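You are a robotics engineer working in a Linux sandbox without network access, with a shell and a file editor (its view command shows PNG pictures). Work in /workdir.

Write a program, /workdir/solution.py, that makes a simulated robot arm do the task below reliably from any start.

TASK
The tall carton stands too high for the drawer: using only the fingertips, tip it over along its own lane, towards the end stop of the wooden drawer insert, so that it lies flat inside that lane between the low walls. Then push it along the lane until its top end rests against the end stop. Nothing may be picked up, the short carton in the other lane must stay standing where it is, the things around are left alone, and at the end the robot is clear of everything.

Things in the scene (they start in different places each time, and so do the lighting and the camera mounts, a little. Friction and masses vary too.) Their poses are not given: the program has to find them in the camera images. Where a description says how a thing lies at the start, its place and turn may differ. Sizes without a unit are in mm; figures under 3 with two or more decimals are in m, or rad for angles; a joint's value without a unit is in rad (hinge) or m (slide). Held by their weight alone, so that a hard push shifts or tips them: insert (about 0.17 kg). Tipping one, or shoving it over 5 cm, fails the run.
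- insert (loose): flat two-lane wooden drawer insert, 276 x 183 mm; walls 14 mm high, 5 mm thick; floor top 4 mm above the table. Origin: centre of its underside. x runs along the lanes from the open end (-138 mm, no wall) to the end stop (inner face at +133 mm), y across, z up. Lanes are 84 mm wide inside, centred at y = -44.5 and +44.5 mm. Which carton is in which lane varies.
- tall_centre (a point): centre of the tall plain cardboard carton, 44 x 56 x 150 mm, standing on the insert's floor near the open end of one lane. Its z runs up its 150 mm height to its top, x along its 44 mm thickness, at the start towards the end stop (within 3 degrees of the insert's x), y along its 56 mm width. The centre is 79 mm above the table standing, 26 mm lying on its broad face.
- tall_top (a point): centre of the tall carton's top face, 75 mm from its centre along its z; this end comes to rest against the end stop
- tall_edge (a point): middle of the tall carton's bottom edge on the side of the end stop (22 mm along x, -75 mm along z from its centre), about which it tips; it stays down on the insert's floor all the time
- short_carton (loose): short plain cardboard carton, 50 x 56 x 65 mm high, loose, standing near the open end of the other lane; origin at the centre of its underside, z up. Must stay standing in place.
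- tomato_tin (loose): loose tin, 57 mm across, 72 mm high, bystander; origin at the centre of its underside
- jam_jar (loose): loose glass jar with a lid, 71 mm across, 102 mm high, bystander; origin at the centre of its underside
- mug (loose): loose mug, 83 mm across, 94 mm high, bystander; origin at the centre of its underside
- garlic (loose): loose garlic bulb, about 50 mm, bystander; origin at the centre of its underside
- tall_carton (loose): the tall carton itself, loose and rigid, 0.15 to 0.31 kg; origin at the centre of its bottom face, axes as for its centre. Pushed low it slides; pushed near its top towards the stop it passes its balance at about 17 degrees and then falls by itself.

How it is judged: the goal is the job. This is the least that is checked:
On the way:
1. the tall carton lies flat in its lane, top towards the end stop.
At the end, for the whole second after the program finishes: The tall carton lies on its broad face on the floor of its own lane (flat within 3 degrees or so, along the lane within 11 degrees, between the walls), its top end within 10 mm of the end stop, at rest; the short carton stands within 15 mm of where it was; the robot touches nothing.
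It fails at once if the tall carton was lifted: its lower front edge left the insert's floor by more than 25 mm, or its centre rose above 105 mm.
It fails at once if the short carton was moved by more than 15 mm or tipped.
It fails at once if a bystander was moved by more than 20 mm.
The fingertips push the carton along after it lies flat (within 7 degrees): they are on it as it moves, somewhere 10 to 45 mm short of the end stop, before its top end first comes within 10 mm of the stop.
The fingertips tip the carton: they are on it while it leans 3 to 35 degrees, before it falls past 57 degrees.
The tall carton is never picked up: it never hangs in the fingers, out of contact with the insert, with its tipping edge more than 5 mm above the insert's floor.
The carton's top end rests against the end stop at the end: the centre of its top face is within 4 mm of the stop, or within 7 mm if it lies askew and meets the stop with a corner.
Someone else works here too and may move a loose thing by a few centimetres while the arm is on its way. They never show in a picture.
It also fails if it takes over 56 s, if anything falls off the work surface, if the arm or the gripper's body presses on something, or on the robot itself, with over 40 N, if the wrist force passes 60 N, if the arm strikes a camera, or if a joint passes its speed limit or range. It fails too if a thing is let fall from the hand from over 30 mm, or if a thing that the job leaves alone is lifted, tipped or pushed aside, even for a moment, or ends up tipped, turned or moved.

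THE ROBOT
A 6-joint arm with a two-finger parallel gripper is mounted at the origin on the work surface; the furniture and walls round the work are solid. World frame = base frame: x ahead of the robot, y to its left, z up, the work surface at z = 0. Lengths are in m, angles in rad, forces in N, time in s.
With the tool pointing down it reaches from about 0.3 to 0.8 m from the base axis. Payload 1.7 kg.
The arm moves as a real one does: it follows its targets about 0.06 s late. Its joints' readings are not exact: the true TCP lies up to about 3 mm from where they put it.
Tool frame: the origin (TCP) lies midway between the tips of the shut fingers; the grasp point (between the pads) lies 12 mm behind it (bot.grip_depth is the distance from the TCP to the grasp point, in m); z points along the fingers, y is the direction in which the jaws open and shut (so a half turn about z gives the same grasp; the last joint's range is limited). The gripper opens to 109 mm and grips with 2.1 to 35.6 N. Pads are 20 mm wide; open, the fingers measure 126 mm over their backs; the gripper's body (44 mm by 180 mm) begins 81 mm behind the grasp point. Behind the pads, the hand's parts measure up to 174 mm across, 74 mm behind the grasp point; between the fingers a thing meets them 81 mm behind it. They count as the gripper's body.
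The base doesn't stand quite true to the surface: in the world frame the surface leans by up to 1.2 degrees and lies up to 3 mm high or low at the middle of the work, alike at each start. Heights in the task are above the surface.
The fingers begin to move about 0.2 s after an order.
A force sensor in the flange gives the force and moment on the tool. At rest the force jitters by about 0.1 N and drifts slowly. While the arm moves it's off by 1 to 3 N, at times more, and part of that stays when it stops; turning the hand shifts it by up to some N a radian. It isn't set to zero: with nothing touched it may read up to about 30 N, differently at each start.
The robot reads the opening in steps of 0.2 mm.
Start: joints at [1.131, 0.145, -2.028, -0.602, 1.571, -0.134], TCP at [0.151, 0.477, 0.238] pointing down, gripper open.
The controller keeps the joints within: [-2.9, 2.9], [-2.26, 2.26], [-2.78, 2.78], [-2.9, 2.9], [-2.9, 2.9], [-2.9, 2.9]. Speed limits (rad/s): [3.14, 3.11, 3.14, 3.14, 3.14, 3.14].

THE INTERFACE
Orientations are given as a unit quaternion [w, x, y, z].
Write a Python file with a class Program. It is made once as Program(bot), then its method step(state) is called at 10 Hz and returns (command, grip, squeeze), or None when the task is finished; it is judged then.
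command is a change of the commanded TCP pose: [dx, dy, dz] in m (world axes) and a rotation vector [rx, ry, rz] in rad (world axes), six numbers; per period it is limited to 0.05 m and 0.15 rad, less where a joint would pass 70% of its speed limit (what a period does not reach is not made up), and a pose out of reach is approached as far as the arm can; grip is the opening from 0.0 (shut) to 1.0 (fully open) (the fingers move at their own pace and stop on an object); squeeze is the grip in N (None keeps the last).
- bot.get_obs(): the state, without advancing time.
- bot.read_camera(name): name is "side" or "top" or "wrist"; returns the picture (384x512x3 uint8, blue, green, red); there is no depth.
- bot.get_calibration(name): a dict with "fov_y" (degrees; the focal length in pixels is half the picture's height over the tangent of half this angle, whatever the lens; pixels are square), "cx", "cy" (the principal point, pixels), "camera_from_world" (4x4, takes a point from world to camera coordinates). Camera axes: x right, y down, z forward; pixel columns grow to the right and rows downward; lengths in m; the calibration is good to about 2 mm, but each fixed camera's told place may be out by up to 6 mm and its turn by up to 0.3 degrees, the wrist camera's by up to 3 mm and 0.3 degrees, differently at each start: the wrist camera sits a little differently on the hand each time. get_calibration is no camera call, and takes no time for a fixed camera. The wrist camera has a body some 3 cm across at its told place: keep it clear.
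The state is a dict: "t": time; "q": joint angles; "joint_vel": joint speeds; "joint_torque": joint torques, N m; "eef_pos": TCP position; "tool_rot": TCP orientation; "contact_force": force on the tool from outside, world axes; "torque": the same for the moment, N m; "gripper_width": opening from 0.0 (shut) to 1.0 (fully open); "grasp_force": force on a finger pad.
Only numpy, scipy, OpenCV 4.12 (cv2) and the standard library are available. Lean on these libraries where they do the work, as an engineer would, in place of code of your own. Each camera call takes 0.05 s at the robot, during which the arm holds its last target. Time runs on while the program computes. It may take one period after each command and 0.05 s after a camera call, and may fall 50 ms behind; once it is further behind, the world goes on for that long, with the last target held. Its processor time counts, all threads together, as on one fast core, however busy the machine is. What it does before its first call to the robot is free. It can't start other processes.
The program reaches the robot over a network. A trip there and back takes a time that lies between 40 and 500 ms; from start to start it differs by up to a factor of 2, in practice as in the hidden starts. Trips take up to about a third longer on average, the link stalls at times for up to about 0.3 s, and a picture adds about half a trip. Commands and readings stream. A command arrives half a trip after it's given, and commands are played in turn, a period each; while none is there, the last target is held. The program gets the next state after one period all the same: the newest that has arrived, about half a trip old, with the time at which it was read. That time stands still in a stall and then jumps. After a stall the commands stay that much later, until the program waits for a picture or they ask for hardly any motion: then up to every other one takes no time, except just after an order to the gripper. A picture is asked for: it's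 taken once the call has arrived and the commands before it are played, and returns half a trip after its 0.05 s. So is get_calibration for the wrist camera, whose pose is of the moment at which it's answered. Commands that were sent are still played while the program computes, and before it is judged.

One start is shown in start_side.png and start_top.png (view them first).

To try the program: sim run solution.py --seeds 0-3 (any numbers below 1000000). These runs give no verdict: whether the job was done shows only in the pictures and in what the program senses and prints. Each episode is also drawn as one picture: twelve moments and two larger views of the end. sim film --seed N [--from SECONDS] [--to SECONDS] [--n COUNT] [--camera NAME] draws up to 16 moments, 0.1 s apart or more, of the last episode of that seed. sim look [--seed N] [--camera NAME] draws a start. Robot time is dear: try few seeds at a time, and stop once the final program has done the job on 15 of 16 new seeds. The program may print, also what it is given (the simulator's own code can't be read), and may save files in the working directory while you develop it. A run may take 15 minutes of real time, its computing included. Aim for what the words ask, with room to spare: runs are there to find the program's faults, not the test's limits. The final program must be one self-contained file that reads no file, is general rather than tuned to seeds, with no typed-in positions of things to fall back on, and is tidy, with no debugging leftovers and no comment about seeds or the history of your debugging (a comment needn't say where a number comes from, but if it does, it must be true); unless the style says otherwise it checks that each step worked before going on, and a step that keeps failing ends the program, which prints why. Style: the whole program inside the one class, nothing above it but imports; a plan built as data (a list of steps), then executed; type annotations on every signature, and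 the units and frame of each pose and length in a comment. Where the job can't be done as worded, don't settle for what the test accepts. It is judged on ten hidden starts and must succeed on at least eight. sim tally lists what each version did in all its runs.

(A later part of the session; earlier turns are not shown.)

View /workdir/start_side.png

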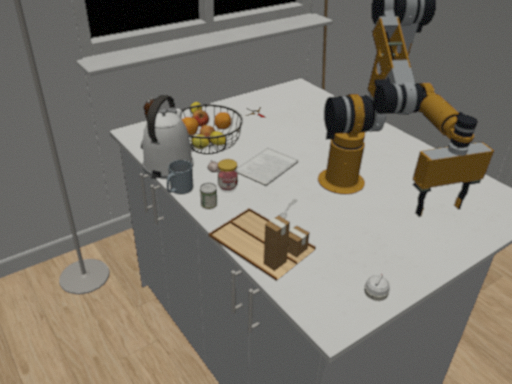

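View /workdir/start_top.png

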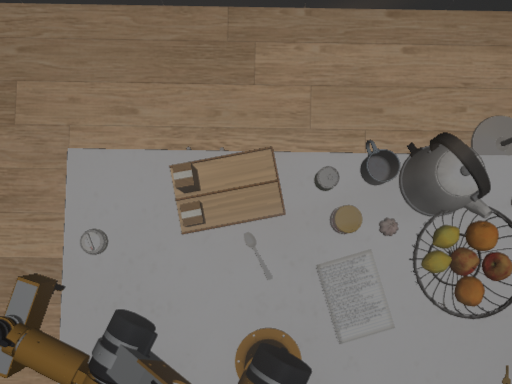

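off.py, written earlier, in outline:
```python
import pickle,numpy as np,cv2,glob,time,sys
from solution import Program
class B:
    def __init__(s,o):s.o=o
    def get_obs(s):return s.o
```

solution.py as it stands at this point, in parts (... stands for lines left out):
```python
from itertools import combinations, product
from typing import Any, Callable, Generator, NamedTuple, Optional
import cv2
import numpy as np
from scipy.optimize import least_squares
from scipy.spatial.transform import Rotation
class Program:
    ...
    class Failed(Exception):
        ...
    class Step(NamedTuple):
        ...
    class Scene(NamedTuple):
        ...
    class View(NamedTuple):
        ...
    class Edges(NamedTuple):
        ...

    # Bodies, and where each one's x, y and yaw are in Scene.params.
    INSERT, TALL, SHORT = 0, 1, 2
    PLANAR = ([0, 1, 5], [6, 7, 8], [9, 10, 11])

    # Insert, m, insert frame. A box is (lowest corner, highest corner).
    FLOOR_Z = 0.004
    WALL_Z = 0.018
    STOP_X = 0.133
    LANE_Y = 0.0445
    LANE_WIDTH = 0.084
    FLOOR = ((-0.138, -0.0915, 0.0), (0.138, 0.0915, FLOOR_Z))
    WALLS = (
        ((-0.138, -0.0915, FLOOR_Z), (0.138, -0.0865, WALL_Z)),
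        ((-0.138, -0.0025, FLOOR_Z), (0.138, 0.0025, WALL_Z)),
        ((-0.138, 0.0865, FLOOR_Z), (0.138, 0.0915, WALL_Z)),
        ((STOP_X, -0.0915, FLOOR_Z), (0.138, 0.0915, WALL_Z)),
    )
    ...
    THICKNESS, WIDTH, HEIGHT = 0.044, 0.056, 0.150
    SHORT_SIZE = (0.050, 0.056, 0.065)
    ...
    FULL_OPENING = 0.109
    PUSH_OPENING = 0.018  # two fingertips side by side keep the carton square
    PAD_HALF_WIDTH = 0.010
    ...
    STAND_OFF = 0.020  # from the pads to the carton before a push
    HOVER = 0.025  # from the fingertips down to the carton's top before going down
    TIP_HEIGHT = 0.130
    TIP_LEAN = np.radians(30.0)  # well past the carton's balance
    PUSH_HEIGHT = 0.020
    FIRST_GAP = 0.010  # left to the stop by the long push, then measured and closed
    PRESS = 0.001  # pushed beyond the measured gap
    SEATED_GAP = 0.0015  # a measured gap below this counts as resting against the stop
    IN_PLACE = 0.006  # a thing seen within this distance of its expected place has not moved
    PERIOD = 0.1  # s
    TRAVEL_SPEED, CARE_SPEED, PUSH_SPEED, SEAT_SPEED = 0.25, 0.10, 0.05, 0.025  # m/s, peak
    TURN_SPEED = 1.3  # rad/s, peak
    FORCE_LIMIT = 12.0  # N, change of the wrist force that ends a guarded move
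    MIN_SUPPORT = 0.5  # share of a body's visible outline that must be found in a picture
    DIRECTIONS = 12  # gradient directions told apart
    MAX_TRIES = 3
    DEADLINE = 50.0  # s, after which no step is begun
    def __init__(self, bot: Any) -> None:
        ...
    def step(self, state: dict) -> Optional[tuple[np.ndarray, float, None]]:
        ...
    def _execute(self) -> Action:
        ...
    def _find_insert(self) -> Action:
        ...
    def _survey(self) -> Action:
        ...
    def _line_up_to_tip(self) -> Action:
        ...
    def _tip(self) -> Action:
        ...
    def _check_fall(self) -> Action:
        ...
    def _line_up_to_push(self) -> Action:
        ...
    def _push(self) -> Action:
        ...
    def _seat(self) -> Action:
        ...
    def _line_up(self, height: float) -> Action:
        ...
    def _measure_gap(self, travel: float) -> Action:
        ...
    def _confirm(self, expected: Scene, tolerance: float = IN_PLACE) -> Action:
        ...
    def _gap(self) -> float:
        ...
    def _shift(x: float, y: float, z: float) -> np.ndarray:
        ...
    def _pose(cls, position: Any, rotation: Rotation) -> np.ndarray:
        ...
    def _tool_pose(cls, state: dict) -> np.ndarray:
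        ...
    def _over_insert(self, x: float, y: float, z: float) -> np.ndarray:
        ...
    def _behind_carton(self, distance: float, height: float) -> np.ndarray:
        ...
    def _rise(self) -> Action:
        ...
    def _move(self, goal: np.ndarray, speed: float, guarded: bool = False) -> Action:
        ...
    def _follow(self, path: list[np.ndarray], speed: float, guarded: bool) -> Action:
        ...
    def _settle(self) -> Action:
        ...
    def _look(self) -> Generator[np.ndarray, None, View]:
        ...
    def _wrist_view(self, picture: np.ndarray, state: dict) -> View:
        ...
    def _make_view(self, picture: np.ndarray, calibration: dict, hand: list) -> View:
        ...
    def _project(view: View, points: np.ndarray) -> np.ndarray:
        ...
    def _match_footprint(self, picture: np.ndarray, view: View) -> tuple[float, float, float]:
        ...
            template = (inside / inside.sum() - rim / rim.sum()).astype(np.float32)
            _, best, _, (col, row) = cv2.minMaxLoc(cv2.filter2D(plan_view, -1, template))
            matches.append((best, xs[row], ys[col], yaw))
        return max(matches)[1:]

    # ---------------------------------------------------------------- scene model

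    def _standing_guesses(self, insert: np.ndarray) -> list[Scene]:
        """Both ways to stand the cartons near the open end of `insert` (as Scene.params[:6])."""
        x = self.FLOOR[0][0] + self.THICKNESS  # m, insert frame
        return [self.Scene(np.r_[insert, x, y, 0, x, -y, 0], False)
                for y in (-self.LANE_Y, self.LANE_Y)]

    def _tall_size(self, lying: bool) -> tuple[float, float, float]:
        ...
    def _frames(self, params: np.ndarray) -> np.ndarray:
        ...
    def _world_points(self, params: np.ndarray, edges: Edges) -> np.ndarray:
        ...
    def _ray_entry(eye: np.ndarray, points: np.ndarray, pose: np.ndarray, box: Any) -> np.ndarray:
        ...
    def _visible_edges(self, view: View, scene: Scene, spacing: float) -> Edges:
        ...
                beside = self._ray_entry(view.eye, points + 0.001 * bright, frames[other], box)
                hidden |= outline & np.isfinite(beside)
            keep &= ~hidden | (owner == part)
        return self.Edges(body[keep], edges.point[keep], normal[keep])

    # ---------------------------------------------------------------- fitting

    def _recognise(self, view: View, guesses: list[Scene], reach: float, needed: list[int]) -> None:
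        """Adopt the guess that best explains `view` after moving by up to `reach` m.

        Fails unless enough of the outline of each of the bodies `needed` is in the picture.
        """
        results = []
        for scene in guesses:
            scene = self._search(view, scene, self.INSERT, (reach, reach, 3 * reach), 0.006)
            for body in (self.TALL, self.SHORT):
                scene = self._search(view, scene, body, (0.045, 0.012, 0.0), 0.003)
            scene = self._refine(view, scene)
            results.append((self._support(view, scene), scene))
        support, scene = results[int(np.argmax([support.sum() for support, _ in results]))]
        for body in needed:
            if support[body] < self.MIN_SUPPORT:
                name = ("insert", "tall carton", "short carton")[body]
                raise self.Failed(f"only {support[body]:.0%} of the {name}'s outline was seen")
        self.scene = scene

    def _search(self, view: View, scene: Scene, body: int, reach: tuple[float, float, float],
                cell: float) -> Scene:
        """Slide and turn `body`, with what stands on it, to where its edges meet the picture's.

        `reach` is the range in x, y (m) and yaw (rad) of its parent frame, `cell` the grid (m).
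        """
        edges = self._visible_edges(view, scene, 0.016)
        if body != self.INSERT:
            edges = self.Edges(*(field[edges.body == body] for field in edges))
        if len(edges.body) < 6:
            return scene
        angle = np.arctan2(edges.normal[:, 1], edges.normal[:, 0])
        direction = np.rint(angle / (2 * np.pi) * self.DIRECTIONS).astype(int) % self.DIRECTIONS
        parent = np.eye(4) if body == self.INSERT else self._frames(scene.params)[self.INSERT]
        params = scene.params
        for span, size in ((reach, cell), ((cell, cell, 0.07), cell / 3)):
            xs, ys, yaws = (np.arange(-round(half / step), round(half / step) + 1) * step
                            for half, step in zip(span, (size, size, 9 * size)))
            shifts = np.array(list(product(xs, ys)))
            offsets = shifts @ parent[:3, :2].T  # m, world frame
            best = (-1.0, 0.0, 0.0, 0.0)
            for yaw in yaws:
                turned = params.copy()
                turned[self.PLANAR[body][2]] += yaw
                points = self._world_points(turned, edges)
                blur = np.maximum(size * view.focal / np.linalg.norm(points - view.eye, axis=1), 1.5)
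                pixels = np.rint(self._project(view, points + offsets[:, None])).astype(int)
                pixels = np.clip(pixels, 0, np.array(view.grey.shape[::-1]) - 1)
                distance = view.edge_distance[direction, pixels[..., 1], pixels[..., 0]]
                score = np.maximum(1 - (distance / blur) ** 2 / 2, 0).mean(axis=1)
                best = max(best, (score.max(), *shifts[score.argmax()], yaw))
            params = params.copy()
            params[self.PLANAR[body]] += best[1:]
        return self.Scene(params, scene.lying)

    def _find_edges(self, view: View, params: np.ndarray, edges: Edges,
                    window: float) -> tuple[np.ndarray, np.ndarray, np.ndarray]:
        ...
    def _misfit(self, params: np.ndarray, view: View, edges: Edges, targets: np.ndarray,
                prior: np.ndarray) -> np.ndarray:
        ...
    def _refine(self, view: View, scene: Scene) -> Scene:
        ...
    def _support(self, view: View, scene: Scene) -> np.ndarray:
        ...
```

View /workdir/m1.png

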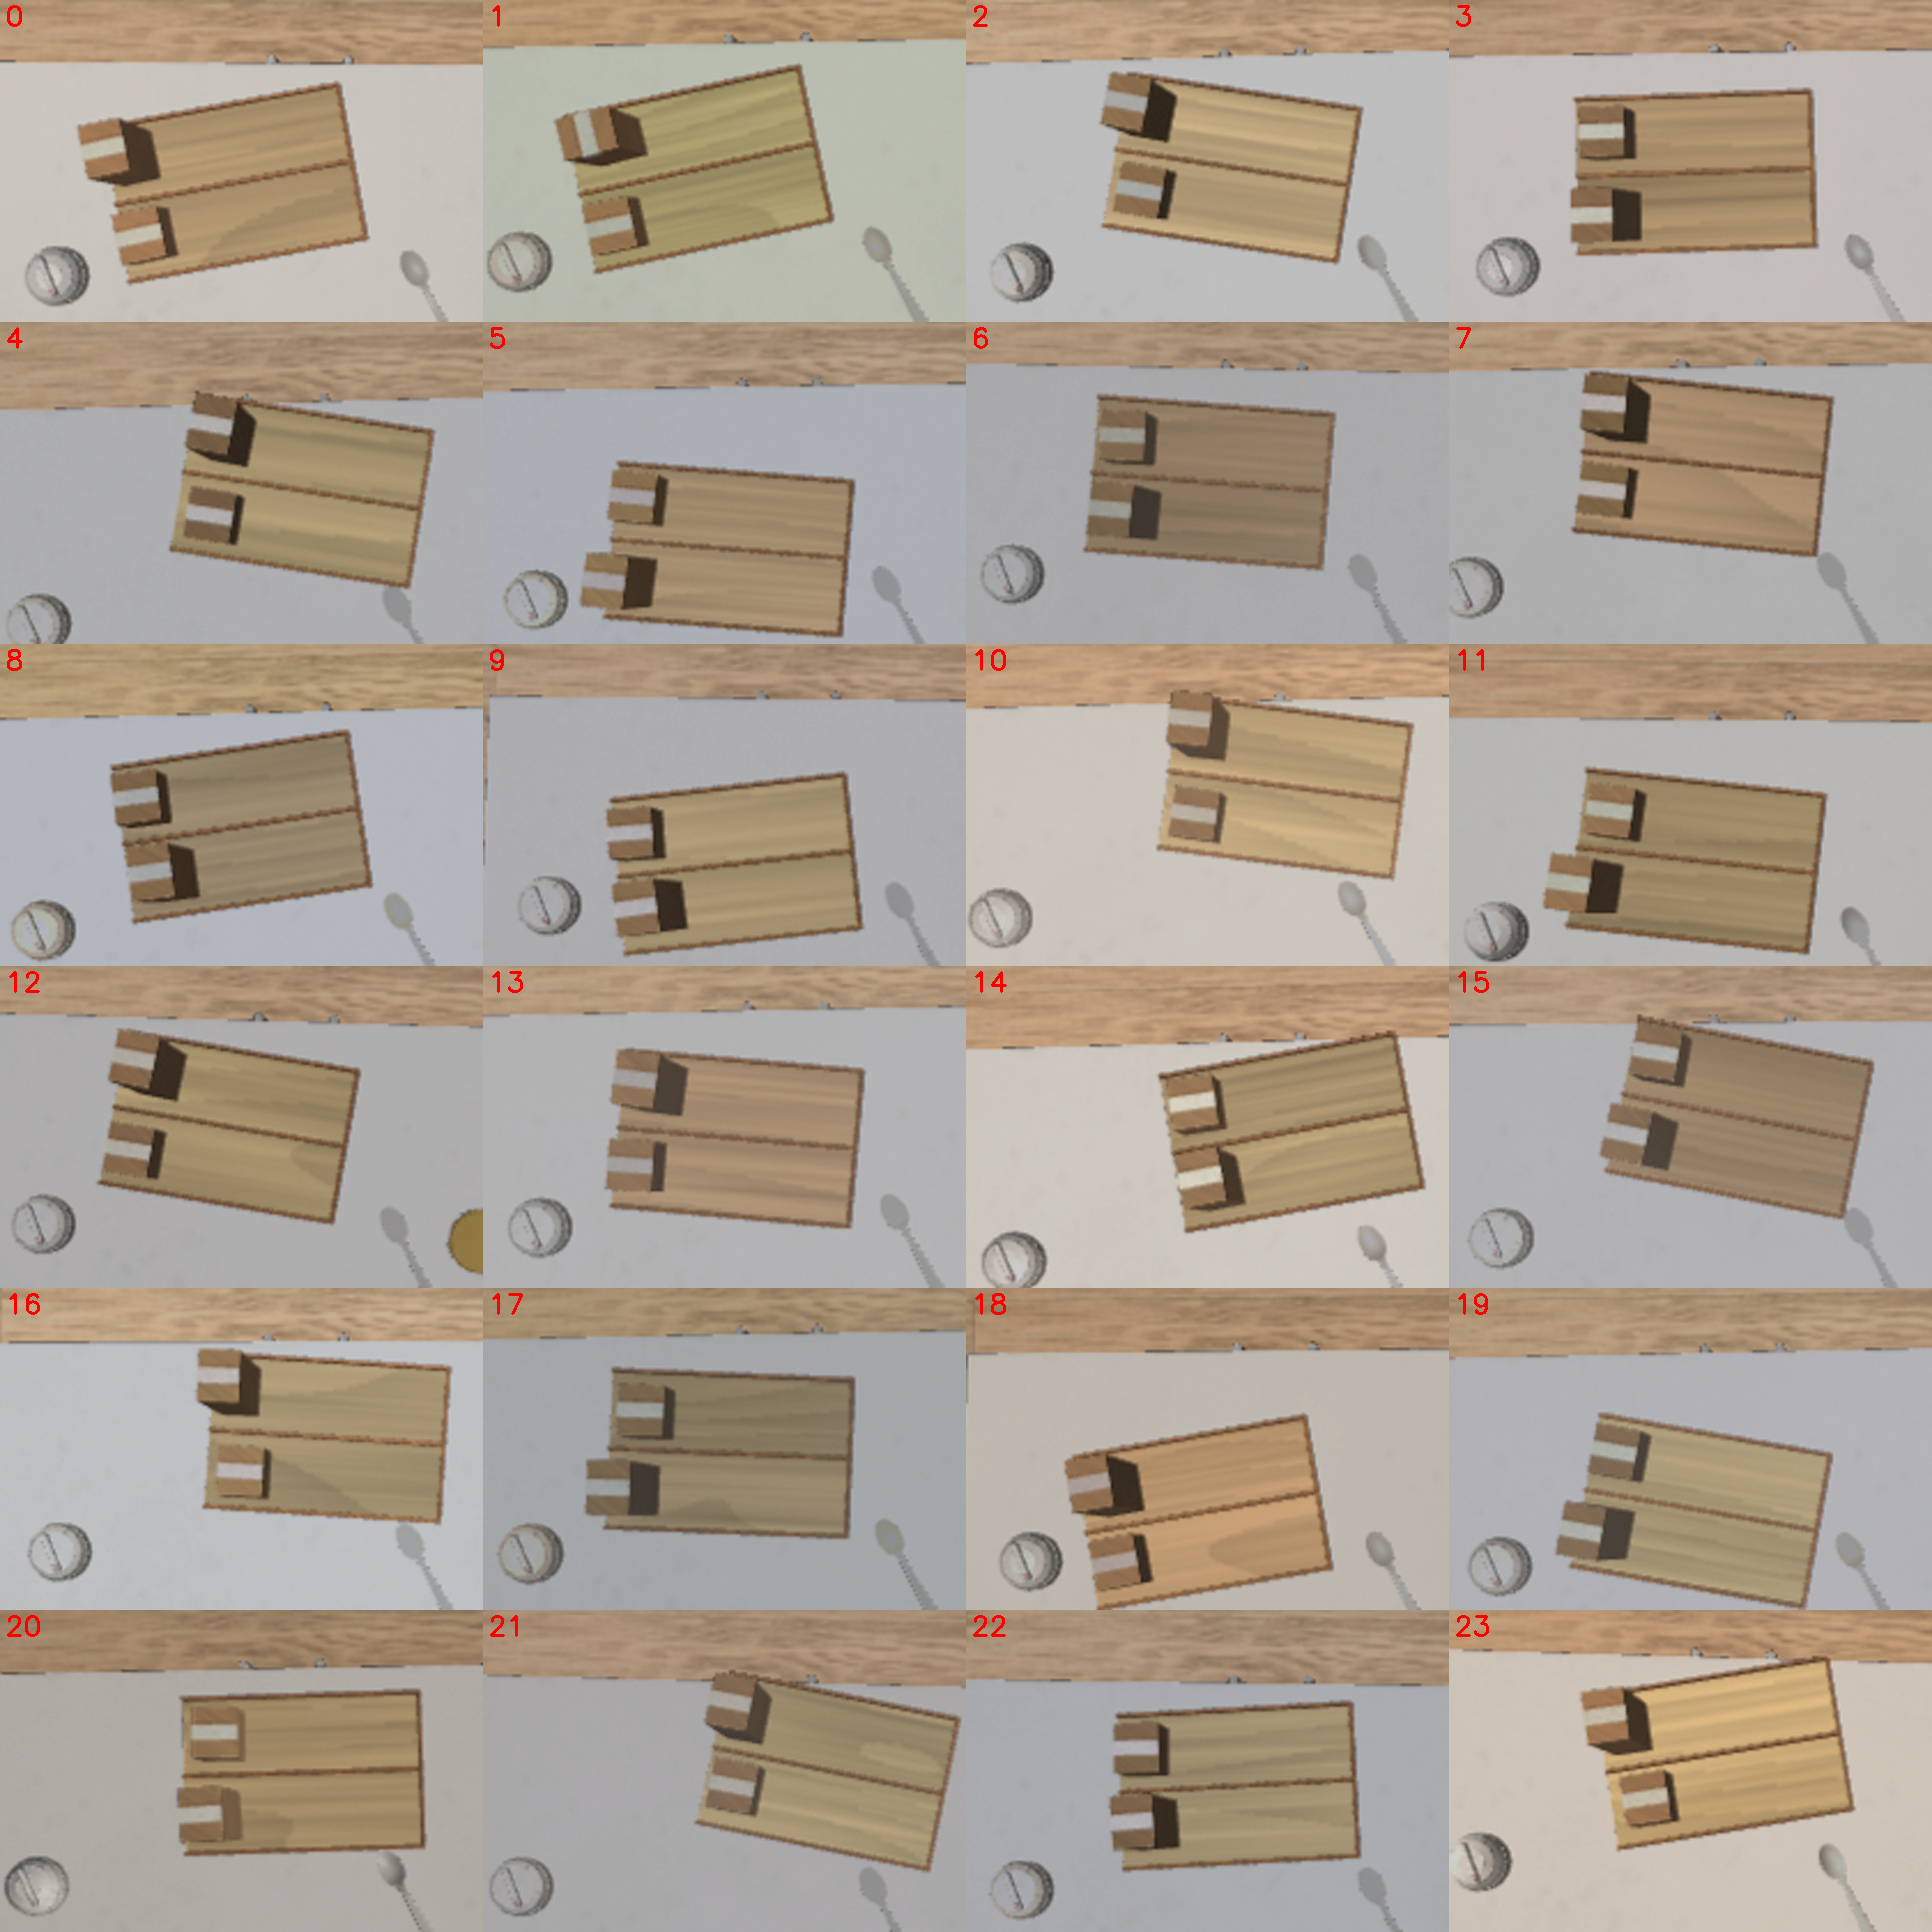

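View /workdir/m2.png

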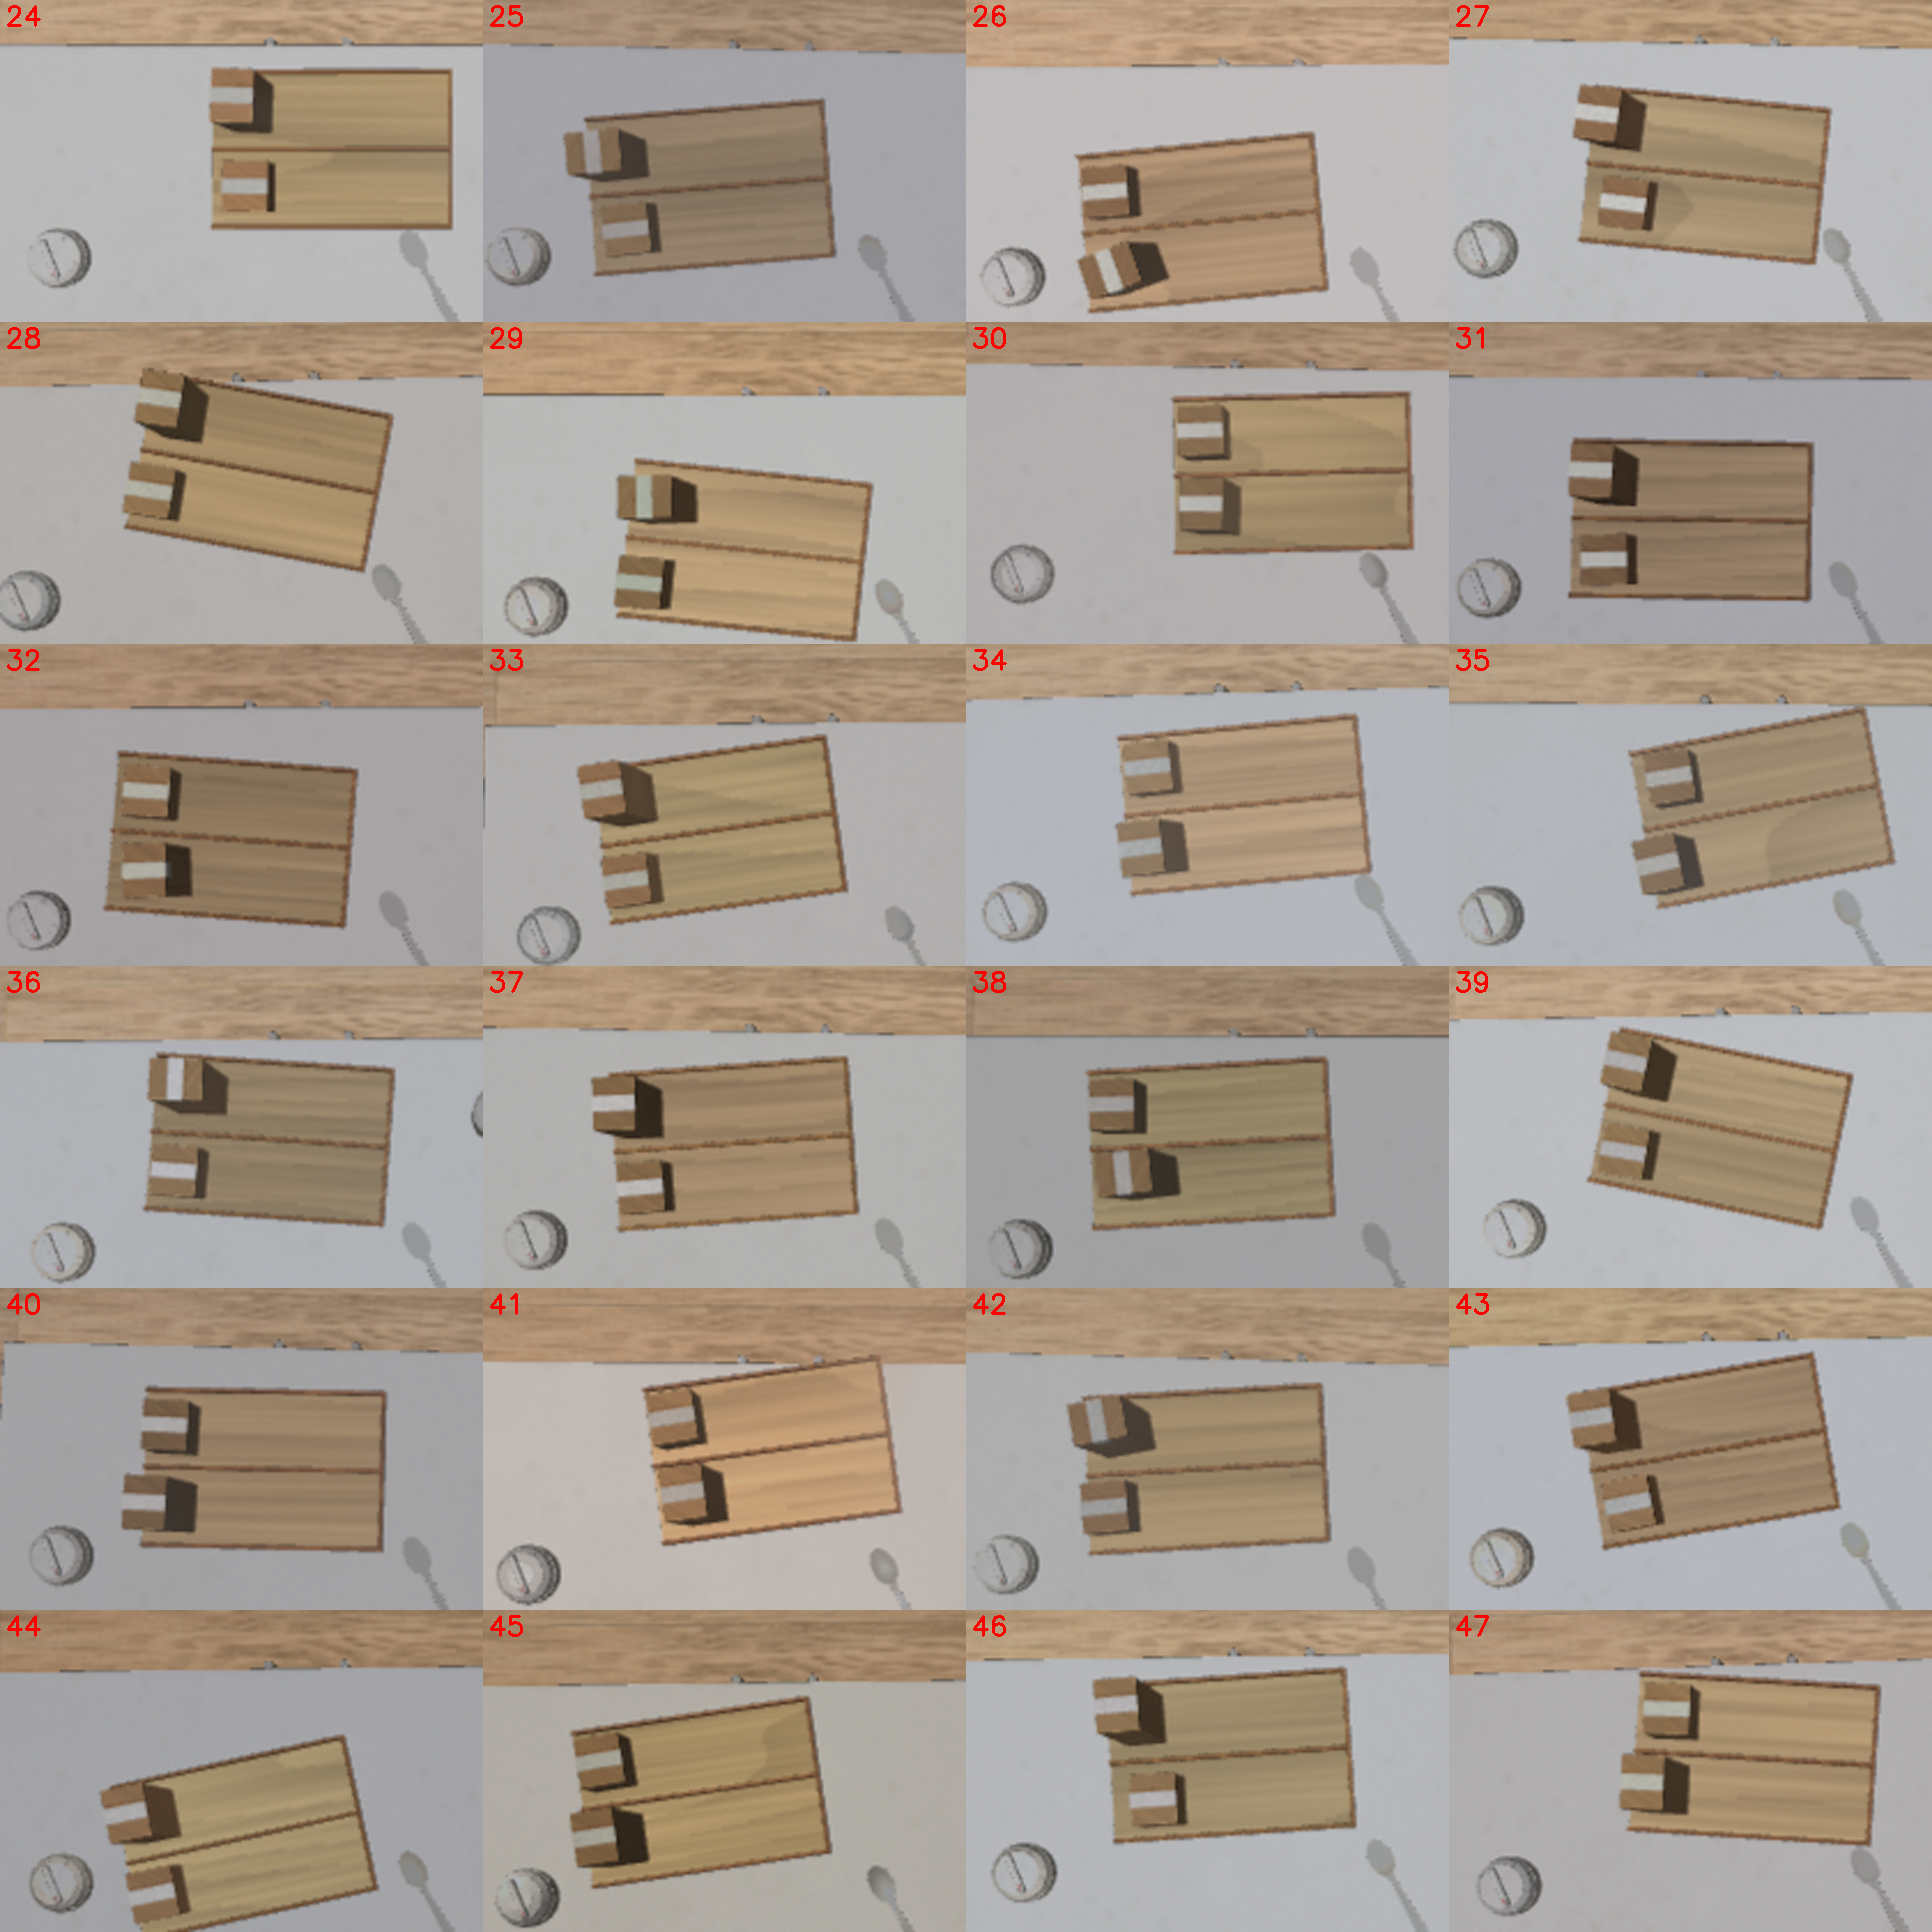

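```bash
cd /workdir; sed -i 's/WALL_Z = 0.018/WALL_Z = 0.014/' solution.py; cat > probe2.py <<'E'
import pickle,time
exec(open('/workdir/solution.py').read()) if False else None
E
cat > mk.sh <<'E'
#!/bin/bash
# usage: mk.sh tail.py -> dev.py
cat solution.py $1 > dev.py
E
chmod +x mk.sh; cat > t_probe.py <<'E'

import pickle,os
Base=Program
class Program(Base):
    def __init__(s,bot):
        super().__init__(bot); s.log=[]; s.MIN_SUPPORT=0.1
        s.plan=s.plan[:2]+[s.Step('p',s.probe,'p')]
    def _make_view(s,pic,cal,hand):
        s.log.append((pic,cal,s.bot.get_obs())); return super()._make_view(pic,cal,hand)
    def probe(s):
        x,y,_=s.scene.params[6:9]
        yield from s._move(s._over_insert(x-0.035,y,0.185),0.25)
        yield from s._look()
        print(np.round(s.scene.params,3),s.state['t'])
        pickle.dump((s.log,s.scene.params,s.camera_from_tool),open('data/p2_%03d_%03d.pkl'%tuple(s.scene.params[:2]*1000),'wb'))
E
./mk.sh t_probe.py; rm probe2.py; sim run dev.py --seeds 20,25,26,29,36,38,42 2>&1 | grep -v drawn
```

```text
seed 20: ran (7.96 s, 0.73 s of it while the program computed)
  peaks (forces smoothed over 0.04 s; joint_speed as a share of its limit): {'wrist_N': 1.55, 'joint_speed': 0.25}
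  printed:
    [ 4.270e-01  1.540e-01  0.000e+00 -4.000e-03  2.100e-02  4.723e+00
     -9.600e-02 -4.800e-02  5.300e-02 -9.200e-02  4.400e-02 -1.500e-02] 6.3417
    Done: the carton lies flat, measured inf mm from the stop.
seed 25: ran (7.73 s, 0.75 s of it while the program computed)
  peaks (forces smoothed over 0.04 s; joint_speed as a share of its limit): {'wrist_N': 0.67, 'joint_speed': 0.29}
  printed:
    [ 0.388  0.244  0.     0.01   0.014  4.811 -0.117  0.045 -0.05  -0.088
     -0.042  0.028] 6.225
    Done: the carton lies flat, measured inf mm from the stop.
seed 26: ran (7.67 s, 0.7 s of it while the program computed)
  peaks (forces smoothed over 0.04 s; joint_speed as a share of its limit): {'wrist_N': 1.19, 'joint_speed': 0.29}
  printed:
    [ 3.650e-01  2.460e-01  1.000e-03  2.000e-03  1.900e-02  4.802e+00
     -6.900e-02 -5.100e-02  2.540e-01 -9.500e-02  4.200e-02 -1.300e-02] 6.1083
    Done: the carton lies flat, measured inf mm from the stop.
seed 29: ran (8.11 s, 0.67 s of it while the program computed)
  peaks (forces smoothed over 0.04 s; joint_speed as a share of its limit): {'wrist_N': 0.74, 'joint_speed': 0.29}
  printed:
    [ 3.680e-01  2.220e-01  1.000e-03  1.000e-03  1.600e-02  4.613e+00
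     -8.300e-02  3.800e-02  1.390e-01 -1.040e-01 -4.900e-02  8.000e-03] 6.5
    Done: the carton lies flat, measured inf mm from the stop.
seed 36: ran (8.13 s, 0.68 s of it while the program computed)
  peaks (forces smoothed over 0.04 s; joint_speed as a share of its limit): {'wrist_N': 1.32, 'joint_speed': 0.28}
  printed:
    [ 4.30e-01  2.21e-01 -2.00e-03  3.00e-03  1.20e-02  4.64e+00 -9.70e-02
      5.20e-02 -2.10e-02 -9.50e-02 -4.60e-02 -2.00e-03] 6.5167
    Done: the carton lies flat, measured inf mm from the stop.
seed 38: ran (7.48 s, 0.57 s of it while the program computed)
  peaks (forces smoothed over 0.04 s; joint_speed as a share of its limit): {'wrist_N': 0.84, 'joint_speed': 0.29}
  printed:
    [ 4.230e-01  2.460e-01  0.000e+00 -1.000e-03  1.800e-02  4.768e+00
     -8.100e-02 -4.300e-02  1.220e-01 -9.700e-02  4.400e-02 -3.200e-02] 5.9667
    Done: the carton lies flat, measured inf mm from the stop.
seed 42: ran (7.53 s, 0.67 s of it while the program computed)
  peaks (forces smoothed over 0.04 s; joint_speed as a share of its limit): {'wrist_N': 0.72, 'joint_speed': 0.28}
  printed:
    [ 4.20e-01  2.36e-01  0.00e+00  4.00e-03  1.30e-02  4.80e+00 -1.02e-01
      4.90e-02  5.70e-02 -1.05e-01 -4.10e-02  3.10e-02] 6.025
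    Done: the carton lies flat, measured inf mm from the stop.
7 run
```

```bash
cd /workdir; python3 - <<'E'
s=open('solution.py').read()
a=s.index('    def _recognise(');b=s.index('    def _search(')
s=s[:a]+'''    def _fit(self, view: View, guesses: list[Scene], reach: float) -> Scene:
        """The guess that best explains `view`, fitted to it.

        The guesses share one insert pose, which may be out by up to `reach` m.
        """
        _, found = self._search(view, guesses[0], self.INSERT, (reach, reach, 3 * reach), 0.006)
        ranked = []
        for guess in guesses:
            scene = self.Scene(np.r_[found.params[:6], guess.params[6:]], guess.lying)
            tall, scene = self._search(view, scene, self.TALL, (0.045, 0.015, 0.2), 0.004)
            short, scene = self._search(view, scene, self.SHORT, (0.035, 0.012, 0.0), 0.004)
            ranked.append((-tall - short, len(ranked), scene))
        return self._best(view, [self._refine(view, scene) for *_, scene in sorted(ranked)[:2]])

    def _best(self, view: View, scenes: list[Scene]) -> Scene:
        return scenes[int(np.argmax([self._support(view, scene).sum() for scene in scenes]))]

    def _adopt(self, view: View, scene: Scene, needed: list[int]) -> None:
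        """Believe `scene` if enough of the outline of each of the bodies `needed` is in `view`."""
        support = self._support(view, scene)
        for body in needed:
            if support[body] < self.MIN_SUPPORT:
                name = ("insert", "tall carton", "short carton")[body]
                raise self.Failed(f"only {support[body]:.0%} of the {name}'s outline was seen")
        self.scene = scene

'''+s[b:]
s=s.replace('''                cell: float) -> Scene:''','''                cell: float) -> tuple[float, Scene]:''')
s=s.replace('''        if len(edges.body) < 6:
            return scene''','''        if len(edges.body) < 6:
            return 0.0, scene''')
s=s.replace('''        return self.Scene(params, scene.lying)

    def _find_edges''','''        return best[0], self.Scene(params, scene.lying)

    def _find_edges''')
s=s.replace('''        `reach` is the range in x, y (m) and yaw (rad) of its parent frame, `cell` the grid (m).
''','''        `reach` is the range in x, y (m) and yaw (rad) of its parent frame, `cell` the grid (m).
        Returns how well they meet, from 0 to 1, and the scene.
''')
s=s.replace('''    def _standing_guesses(self, insert: np.ndarray) -> list[Scene]:
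        """Both ways to stand the cartons near the open end of `insert` (as Scene.params[:6])."""''','''    def _standing_guesses(self, insert: np.ndarray, turns: int) -> list[Scene]:
        """The cartons near the open end of `insert` (as Scene.params[:6]), in either lane each.

        The tall one is tried at `turns` yaws spread over a half turn.
        """''')
s=s.replace('''np.r_[insert, x, y, 0, x, -y, 0], False)
                for y in (-self.LANE_Y, self.LANE_Y)]''','''np.r_[insert, x, y, yaw, x, -y, 0], False)
                for y in (-self.LANE_Y, self.LANE_Y) for yaw in np.arange(turns) * np.pi / turns]''')
open('solution.py','w').write(s)
E
cat > off2.py <<'E'
from off import *
def cases():
  for f in sorted(glob.glob('data/p1_*')):
    d=pickle.load(open(f,'rb'));yield f,[(d[i][2],d[i][3],d[i][4]) for i in (0,3,6)],d[2][3]['camera_from_world']@Program._tool_pose(d[2][4])
  for f in sorted(glob.glob('data/p2_*')):
    d=pickle.load(open(f,'rb'));yield f,d[0],d[2]
def top(P,v,im,n=120):
    F=P._frames(P.scene.params)[1];u,w=np.mgrid[-0.035:0.035:n*1j,-0.035:0.035:n*1j]
    pts=np.stack([-u,-w,np.full_like(u,0.15)],-1)@F[:3,:3].T+F[:3,3]
    return cv2.remap(im,P._project(v,pts).astype(np.float32),None,cv2.INTER_CUBIC)
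if __name__=='__main__':
  T=[];S=[];keep=[]
  for f,L,X in cases():
    P=Program(B(L[0][2]));P.wrist_calibration=L[1][1];P.camera_from_tool=X;print(f)
    for i,(im,cal,o) in enumerate(L):
        t=time.process_time()
        if i==0:
            v=P._make_view(im,cal,[]);x,y,yaw=P._match_footprint(im,v)
            P.scene=P._best(v,[P._fit(v,P._standing_guesses(np.array([x,y,0,0,0,yaw+turn]),1),0.012) for turn in (0,np.pi)])
        else:
            v=P._wrist_view(im,o)
            P.scene=P._fit(v,P._standing_guesses(P.scene.params[:6],6) if i==1 else [P.scene],0.06)
        print(i,'%.2fs'%(time.process_time()-t),P.scene.params*SC,P._support(v,P.scene))
        if i==1:S.append(cv2.resize(draw(P,v,im,P.scene)[0],(500,375),interpolation=cv2.INTER_AREA))
        if i: keep.append((im,cal,o,X,P.scene.params))
    T.append(cv2.convertScaleAbs(top(P,v,im,330),alpha=1.6))
  pickle.dump(keep,open('keep.pkl','wb'))
  cv2.imwrite('m.png',np.vstack([np.hstack(T[i:i+6]) for i in (0,6)]))
  cv2.imwrite('m1.png',np.vstack([np.hstack(S[i:i+4]) for i in (0,4,8)]))
E
export OMP_NUM_THREADS=1 OPENBLAS_NUM_THREADS=1; python3 off2.py
```

View /workdir/m.png

View /workdir/m1.png

```text
data/p1_216858549.pkl
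0 2.07s [ 420.    213.11   -0.48   -0.04    1.01  259.63 -101.03   45.7    -2.8   -90.02  -42.69   -1.45] [1.   0.97 0.96]
1 1.27s [ 415.94  215.35   -0.87   -0.04    0.88  259.59 -100.85   45.96   -2.78  -90.17  -42.66   -1.43] [1.   1.   0.96]
2 0.31s [414.99 216.4   -2.47  -0.14   0.79 259.58 -99.71  46.64  -1.83 -89.05 -42.78  -1.98] [0.97 0.96 0.95]
data/p1_216858640.pkl
0 1.45s [397.77 261.6   -1.81  -0.3    0.22 281.24 -80.36  47.84 -15.33 -97.58 -45.13   0.47] [0.99 0.63 0.94]
1 0.79s [406.43 257.81   0.8    0.26   0.74 281.39 -82.59  49.19  91.42 -98.55 -45.18  -0.09] [1. 1. 1.]
2 0.28s [405.49 258.53  -0.34   0.43   0.91 281.38 -81.6   49.07  91.96 -97.94 -45.32   0.2 ] [1.   0.99 0.98]
data/p1_216874413.pkl
0 1.28s [405.42 235.13  -1.09  -0.35   0.4  271.21 -86.26 -48.53  -0.85 -94.84  45.69   0.42] [1.   0.99 0.96]
1 0.80s [408.73 242.75   1.32  -0.17   0.84 271.15 -87.09 -48.28  -0.08 -94.32  45.87  -0.53] [1. 1. 1.]
2 0.29s [407.6  243.61  -0.52   0.17   0.94 271.11 -86.09 -48.66  -0.7  -93.4   46.19   0.27] [1.   0.96 0.99]
data/p1_216888255.pkl
0 1.27s [ 356.24  234.51   -7.     -0.01    0.83  264.4  -106.35  -44.81   -2.19 -104.9    48.02   -1.17] [1.   0.93 0.89]
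1 0.81s [ 356.48  233.46   -1.9    -0.19    0.9   264.44 -106.83  -46.25   -1.79 -105.26   48.46   -1.19] [1. 1. 1.]
2 0.31s [ 355.24  234.49   -3.05   -0.22    0.86  264.41 -105.62  -46.49   -2.6  -104.29   48.43   -1.02] [0.98 0.95 0.99]
data/p1_216940469.pkl
0 1.27s [440.25 160.8  -10.94  -0.14   0.92 259.16 -88.8   45.    -1.99 -89.62 -45.67  -0.26] [1.   0.97 0.96]
1 0.98s [446.27 158.7   -4.61   0.16   1.   259.59 -88.13  45.69  -1.58 -89.2  -45.47  -0.24] [1.   0.96 0.96]
2 0.26s [445.54 158.79  -5.06   0.15   0.96 259.53 -87.7   45.91  -0.97 -88.55 -45.39  -0.  ] [0.99 0.96 0.85]
data/p2_365_245.pkl
0 1.24s [356.92 246.84  -2.2   -0.02   0.31 275.13 -80.71 -38.45 -15.66 -94.98  42.08  -0.35] [1.   0.4  0.96]
1 0.91s [365.31 245.61   0.42   0.23   1.11 275.19 -76.7  -46.71 104.94 -95.    42.1   -0.77] [1.   0.98 0.95]
2 0.28s [364.15 245.64  -0.4    0.35   1.04 275.26 -75.99 -46.19 104.76 -94.18  42.44  -0.6 ] [0.99 0.93 0.95]
data/p2_367_221.pkl
0 1.47s [ 361.47  219.15   -6.18    0.04    0.47  264.38  -84.91   50.19   12.75 -103.54  -47.8     0.12] [1.   0.66 0.89]
1 1.05s [ 367.57  221.75    1.31    0.13    0.93  264.33  -89.99   43.65   96.56 -104.28  -48.53    0.48] [1.   1.   0.96]
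2 0.37s [ 367.58  223.3     0.14    0.12    0.89  264.3   -88.36   43.67   97.8  -102.73  -48.83    0.7 ] [0.96 0.95 0.97]
data/p2_388_244.pkl
0 1.44s [376.43 238.19  -6.87  -0.52   0.05 275.74 -95.88  37.43 -14.85 -86.8  -43.17   2.51] [1.   0.64 0.85]
1 0.93s [388.22 244.01   0.3    0.5    0.96 275.64 -98.6   38.68  90.48 -87.71 -42.09   1.69] [1.   0.99 0.89]
2 0.23s [386.88 244.66  -0.49   0.43   0.92 275.6  -97.71  38.69  91.48 -86.83 -42.79   2.45] [1.   0.9  0.91]
data/p2_419_235.pkl
0 1.33s [ 419.07  230.92   -0.05   -0.23    0.1   274.84  -87.63   43.8   -10.18 -104.91  -41.15    1.88] [1.   0.64 0.96]
1 0.99s [ 419.73  235.57   -0.07    0.11    0.83  275.04  -88.78   44.38   96.89 -105.1   -40.79    1.79] [1.   1.   0.89]
2 0.25s [ 418.95  236.21   -0.55    0.03    0.78  275.    -87.87   44.     97.92 -104.35  -41.22    1.97] [1.   0.89 0.99]
data/p2_422_246.pkl
0 1.49s [424.44 247.27  -3.77   0.58   0.74 273.36 -61.12 -32.24   2.11 -97.08  44.76  -1.74] [1.   0.67 0.96]
1 1.05s [422.88 246.45   0.37   0.06   0.95 273.2  -66.8  -36.65  93.85 -97.18  44.14  -1.91] [1.   0.99 0.87]
2 0.28s [421.31 246.49  -0.2   -0.16   0.91 273.25 -65.79 -36.98  94.06 -96.39  44.34  -1.63] [1.   0.87 0.95]
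data/p2_426_153.pkl
0 1.81s [421.28 144.91  -0.33  -0.39   0.41 270.72 -94.79 -48.28   2.25 -91.19  43.81  -1.3 ] [1.   0.91 0.9 ]
1 1.00s [426.67 153.72   0.31  -0.2    1.23 270.62 -95.64 -48.03   3.05 -91.9   43.9   -0.84] [1.   0.98 0.87]
2 0.29s [425.84 154.66  -1.01   0.4    1.07 270.68 -94.83 -47.37   2.59 -90.7   44.7   -1.18] [0.98 0.95 0.93]
data/p2_429_221.pkl
0 1.48s [426.84 216.62  -1.12  -0.23   0.   265.77 -81.31  45.72 -13.34 -94.76 -46.32   0.59] [0.99 0.64 0.85]
1 1.17s [429.88 221.15  -2.23   0.12   0.75 265.87 -82.25  45.86  91.48 -94.97 -45.84  -0.08] [1.   0.99 0.93]
2 0.27s [428.84 221.8   -1.95  -0.05   0.55 265.84 -80.89  45.28  92.29 -94.17 -46.27  -0.14] [0.99 0.82 0.95]
```

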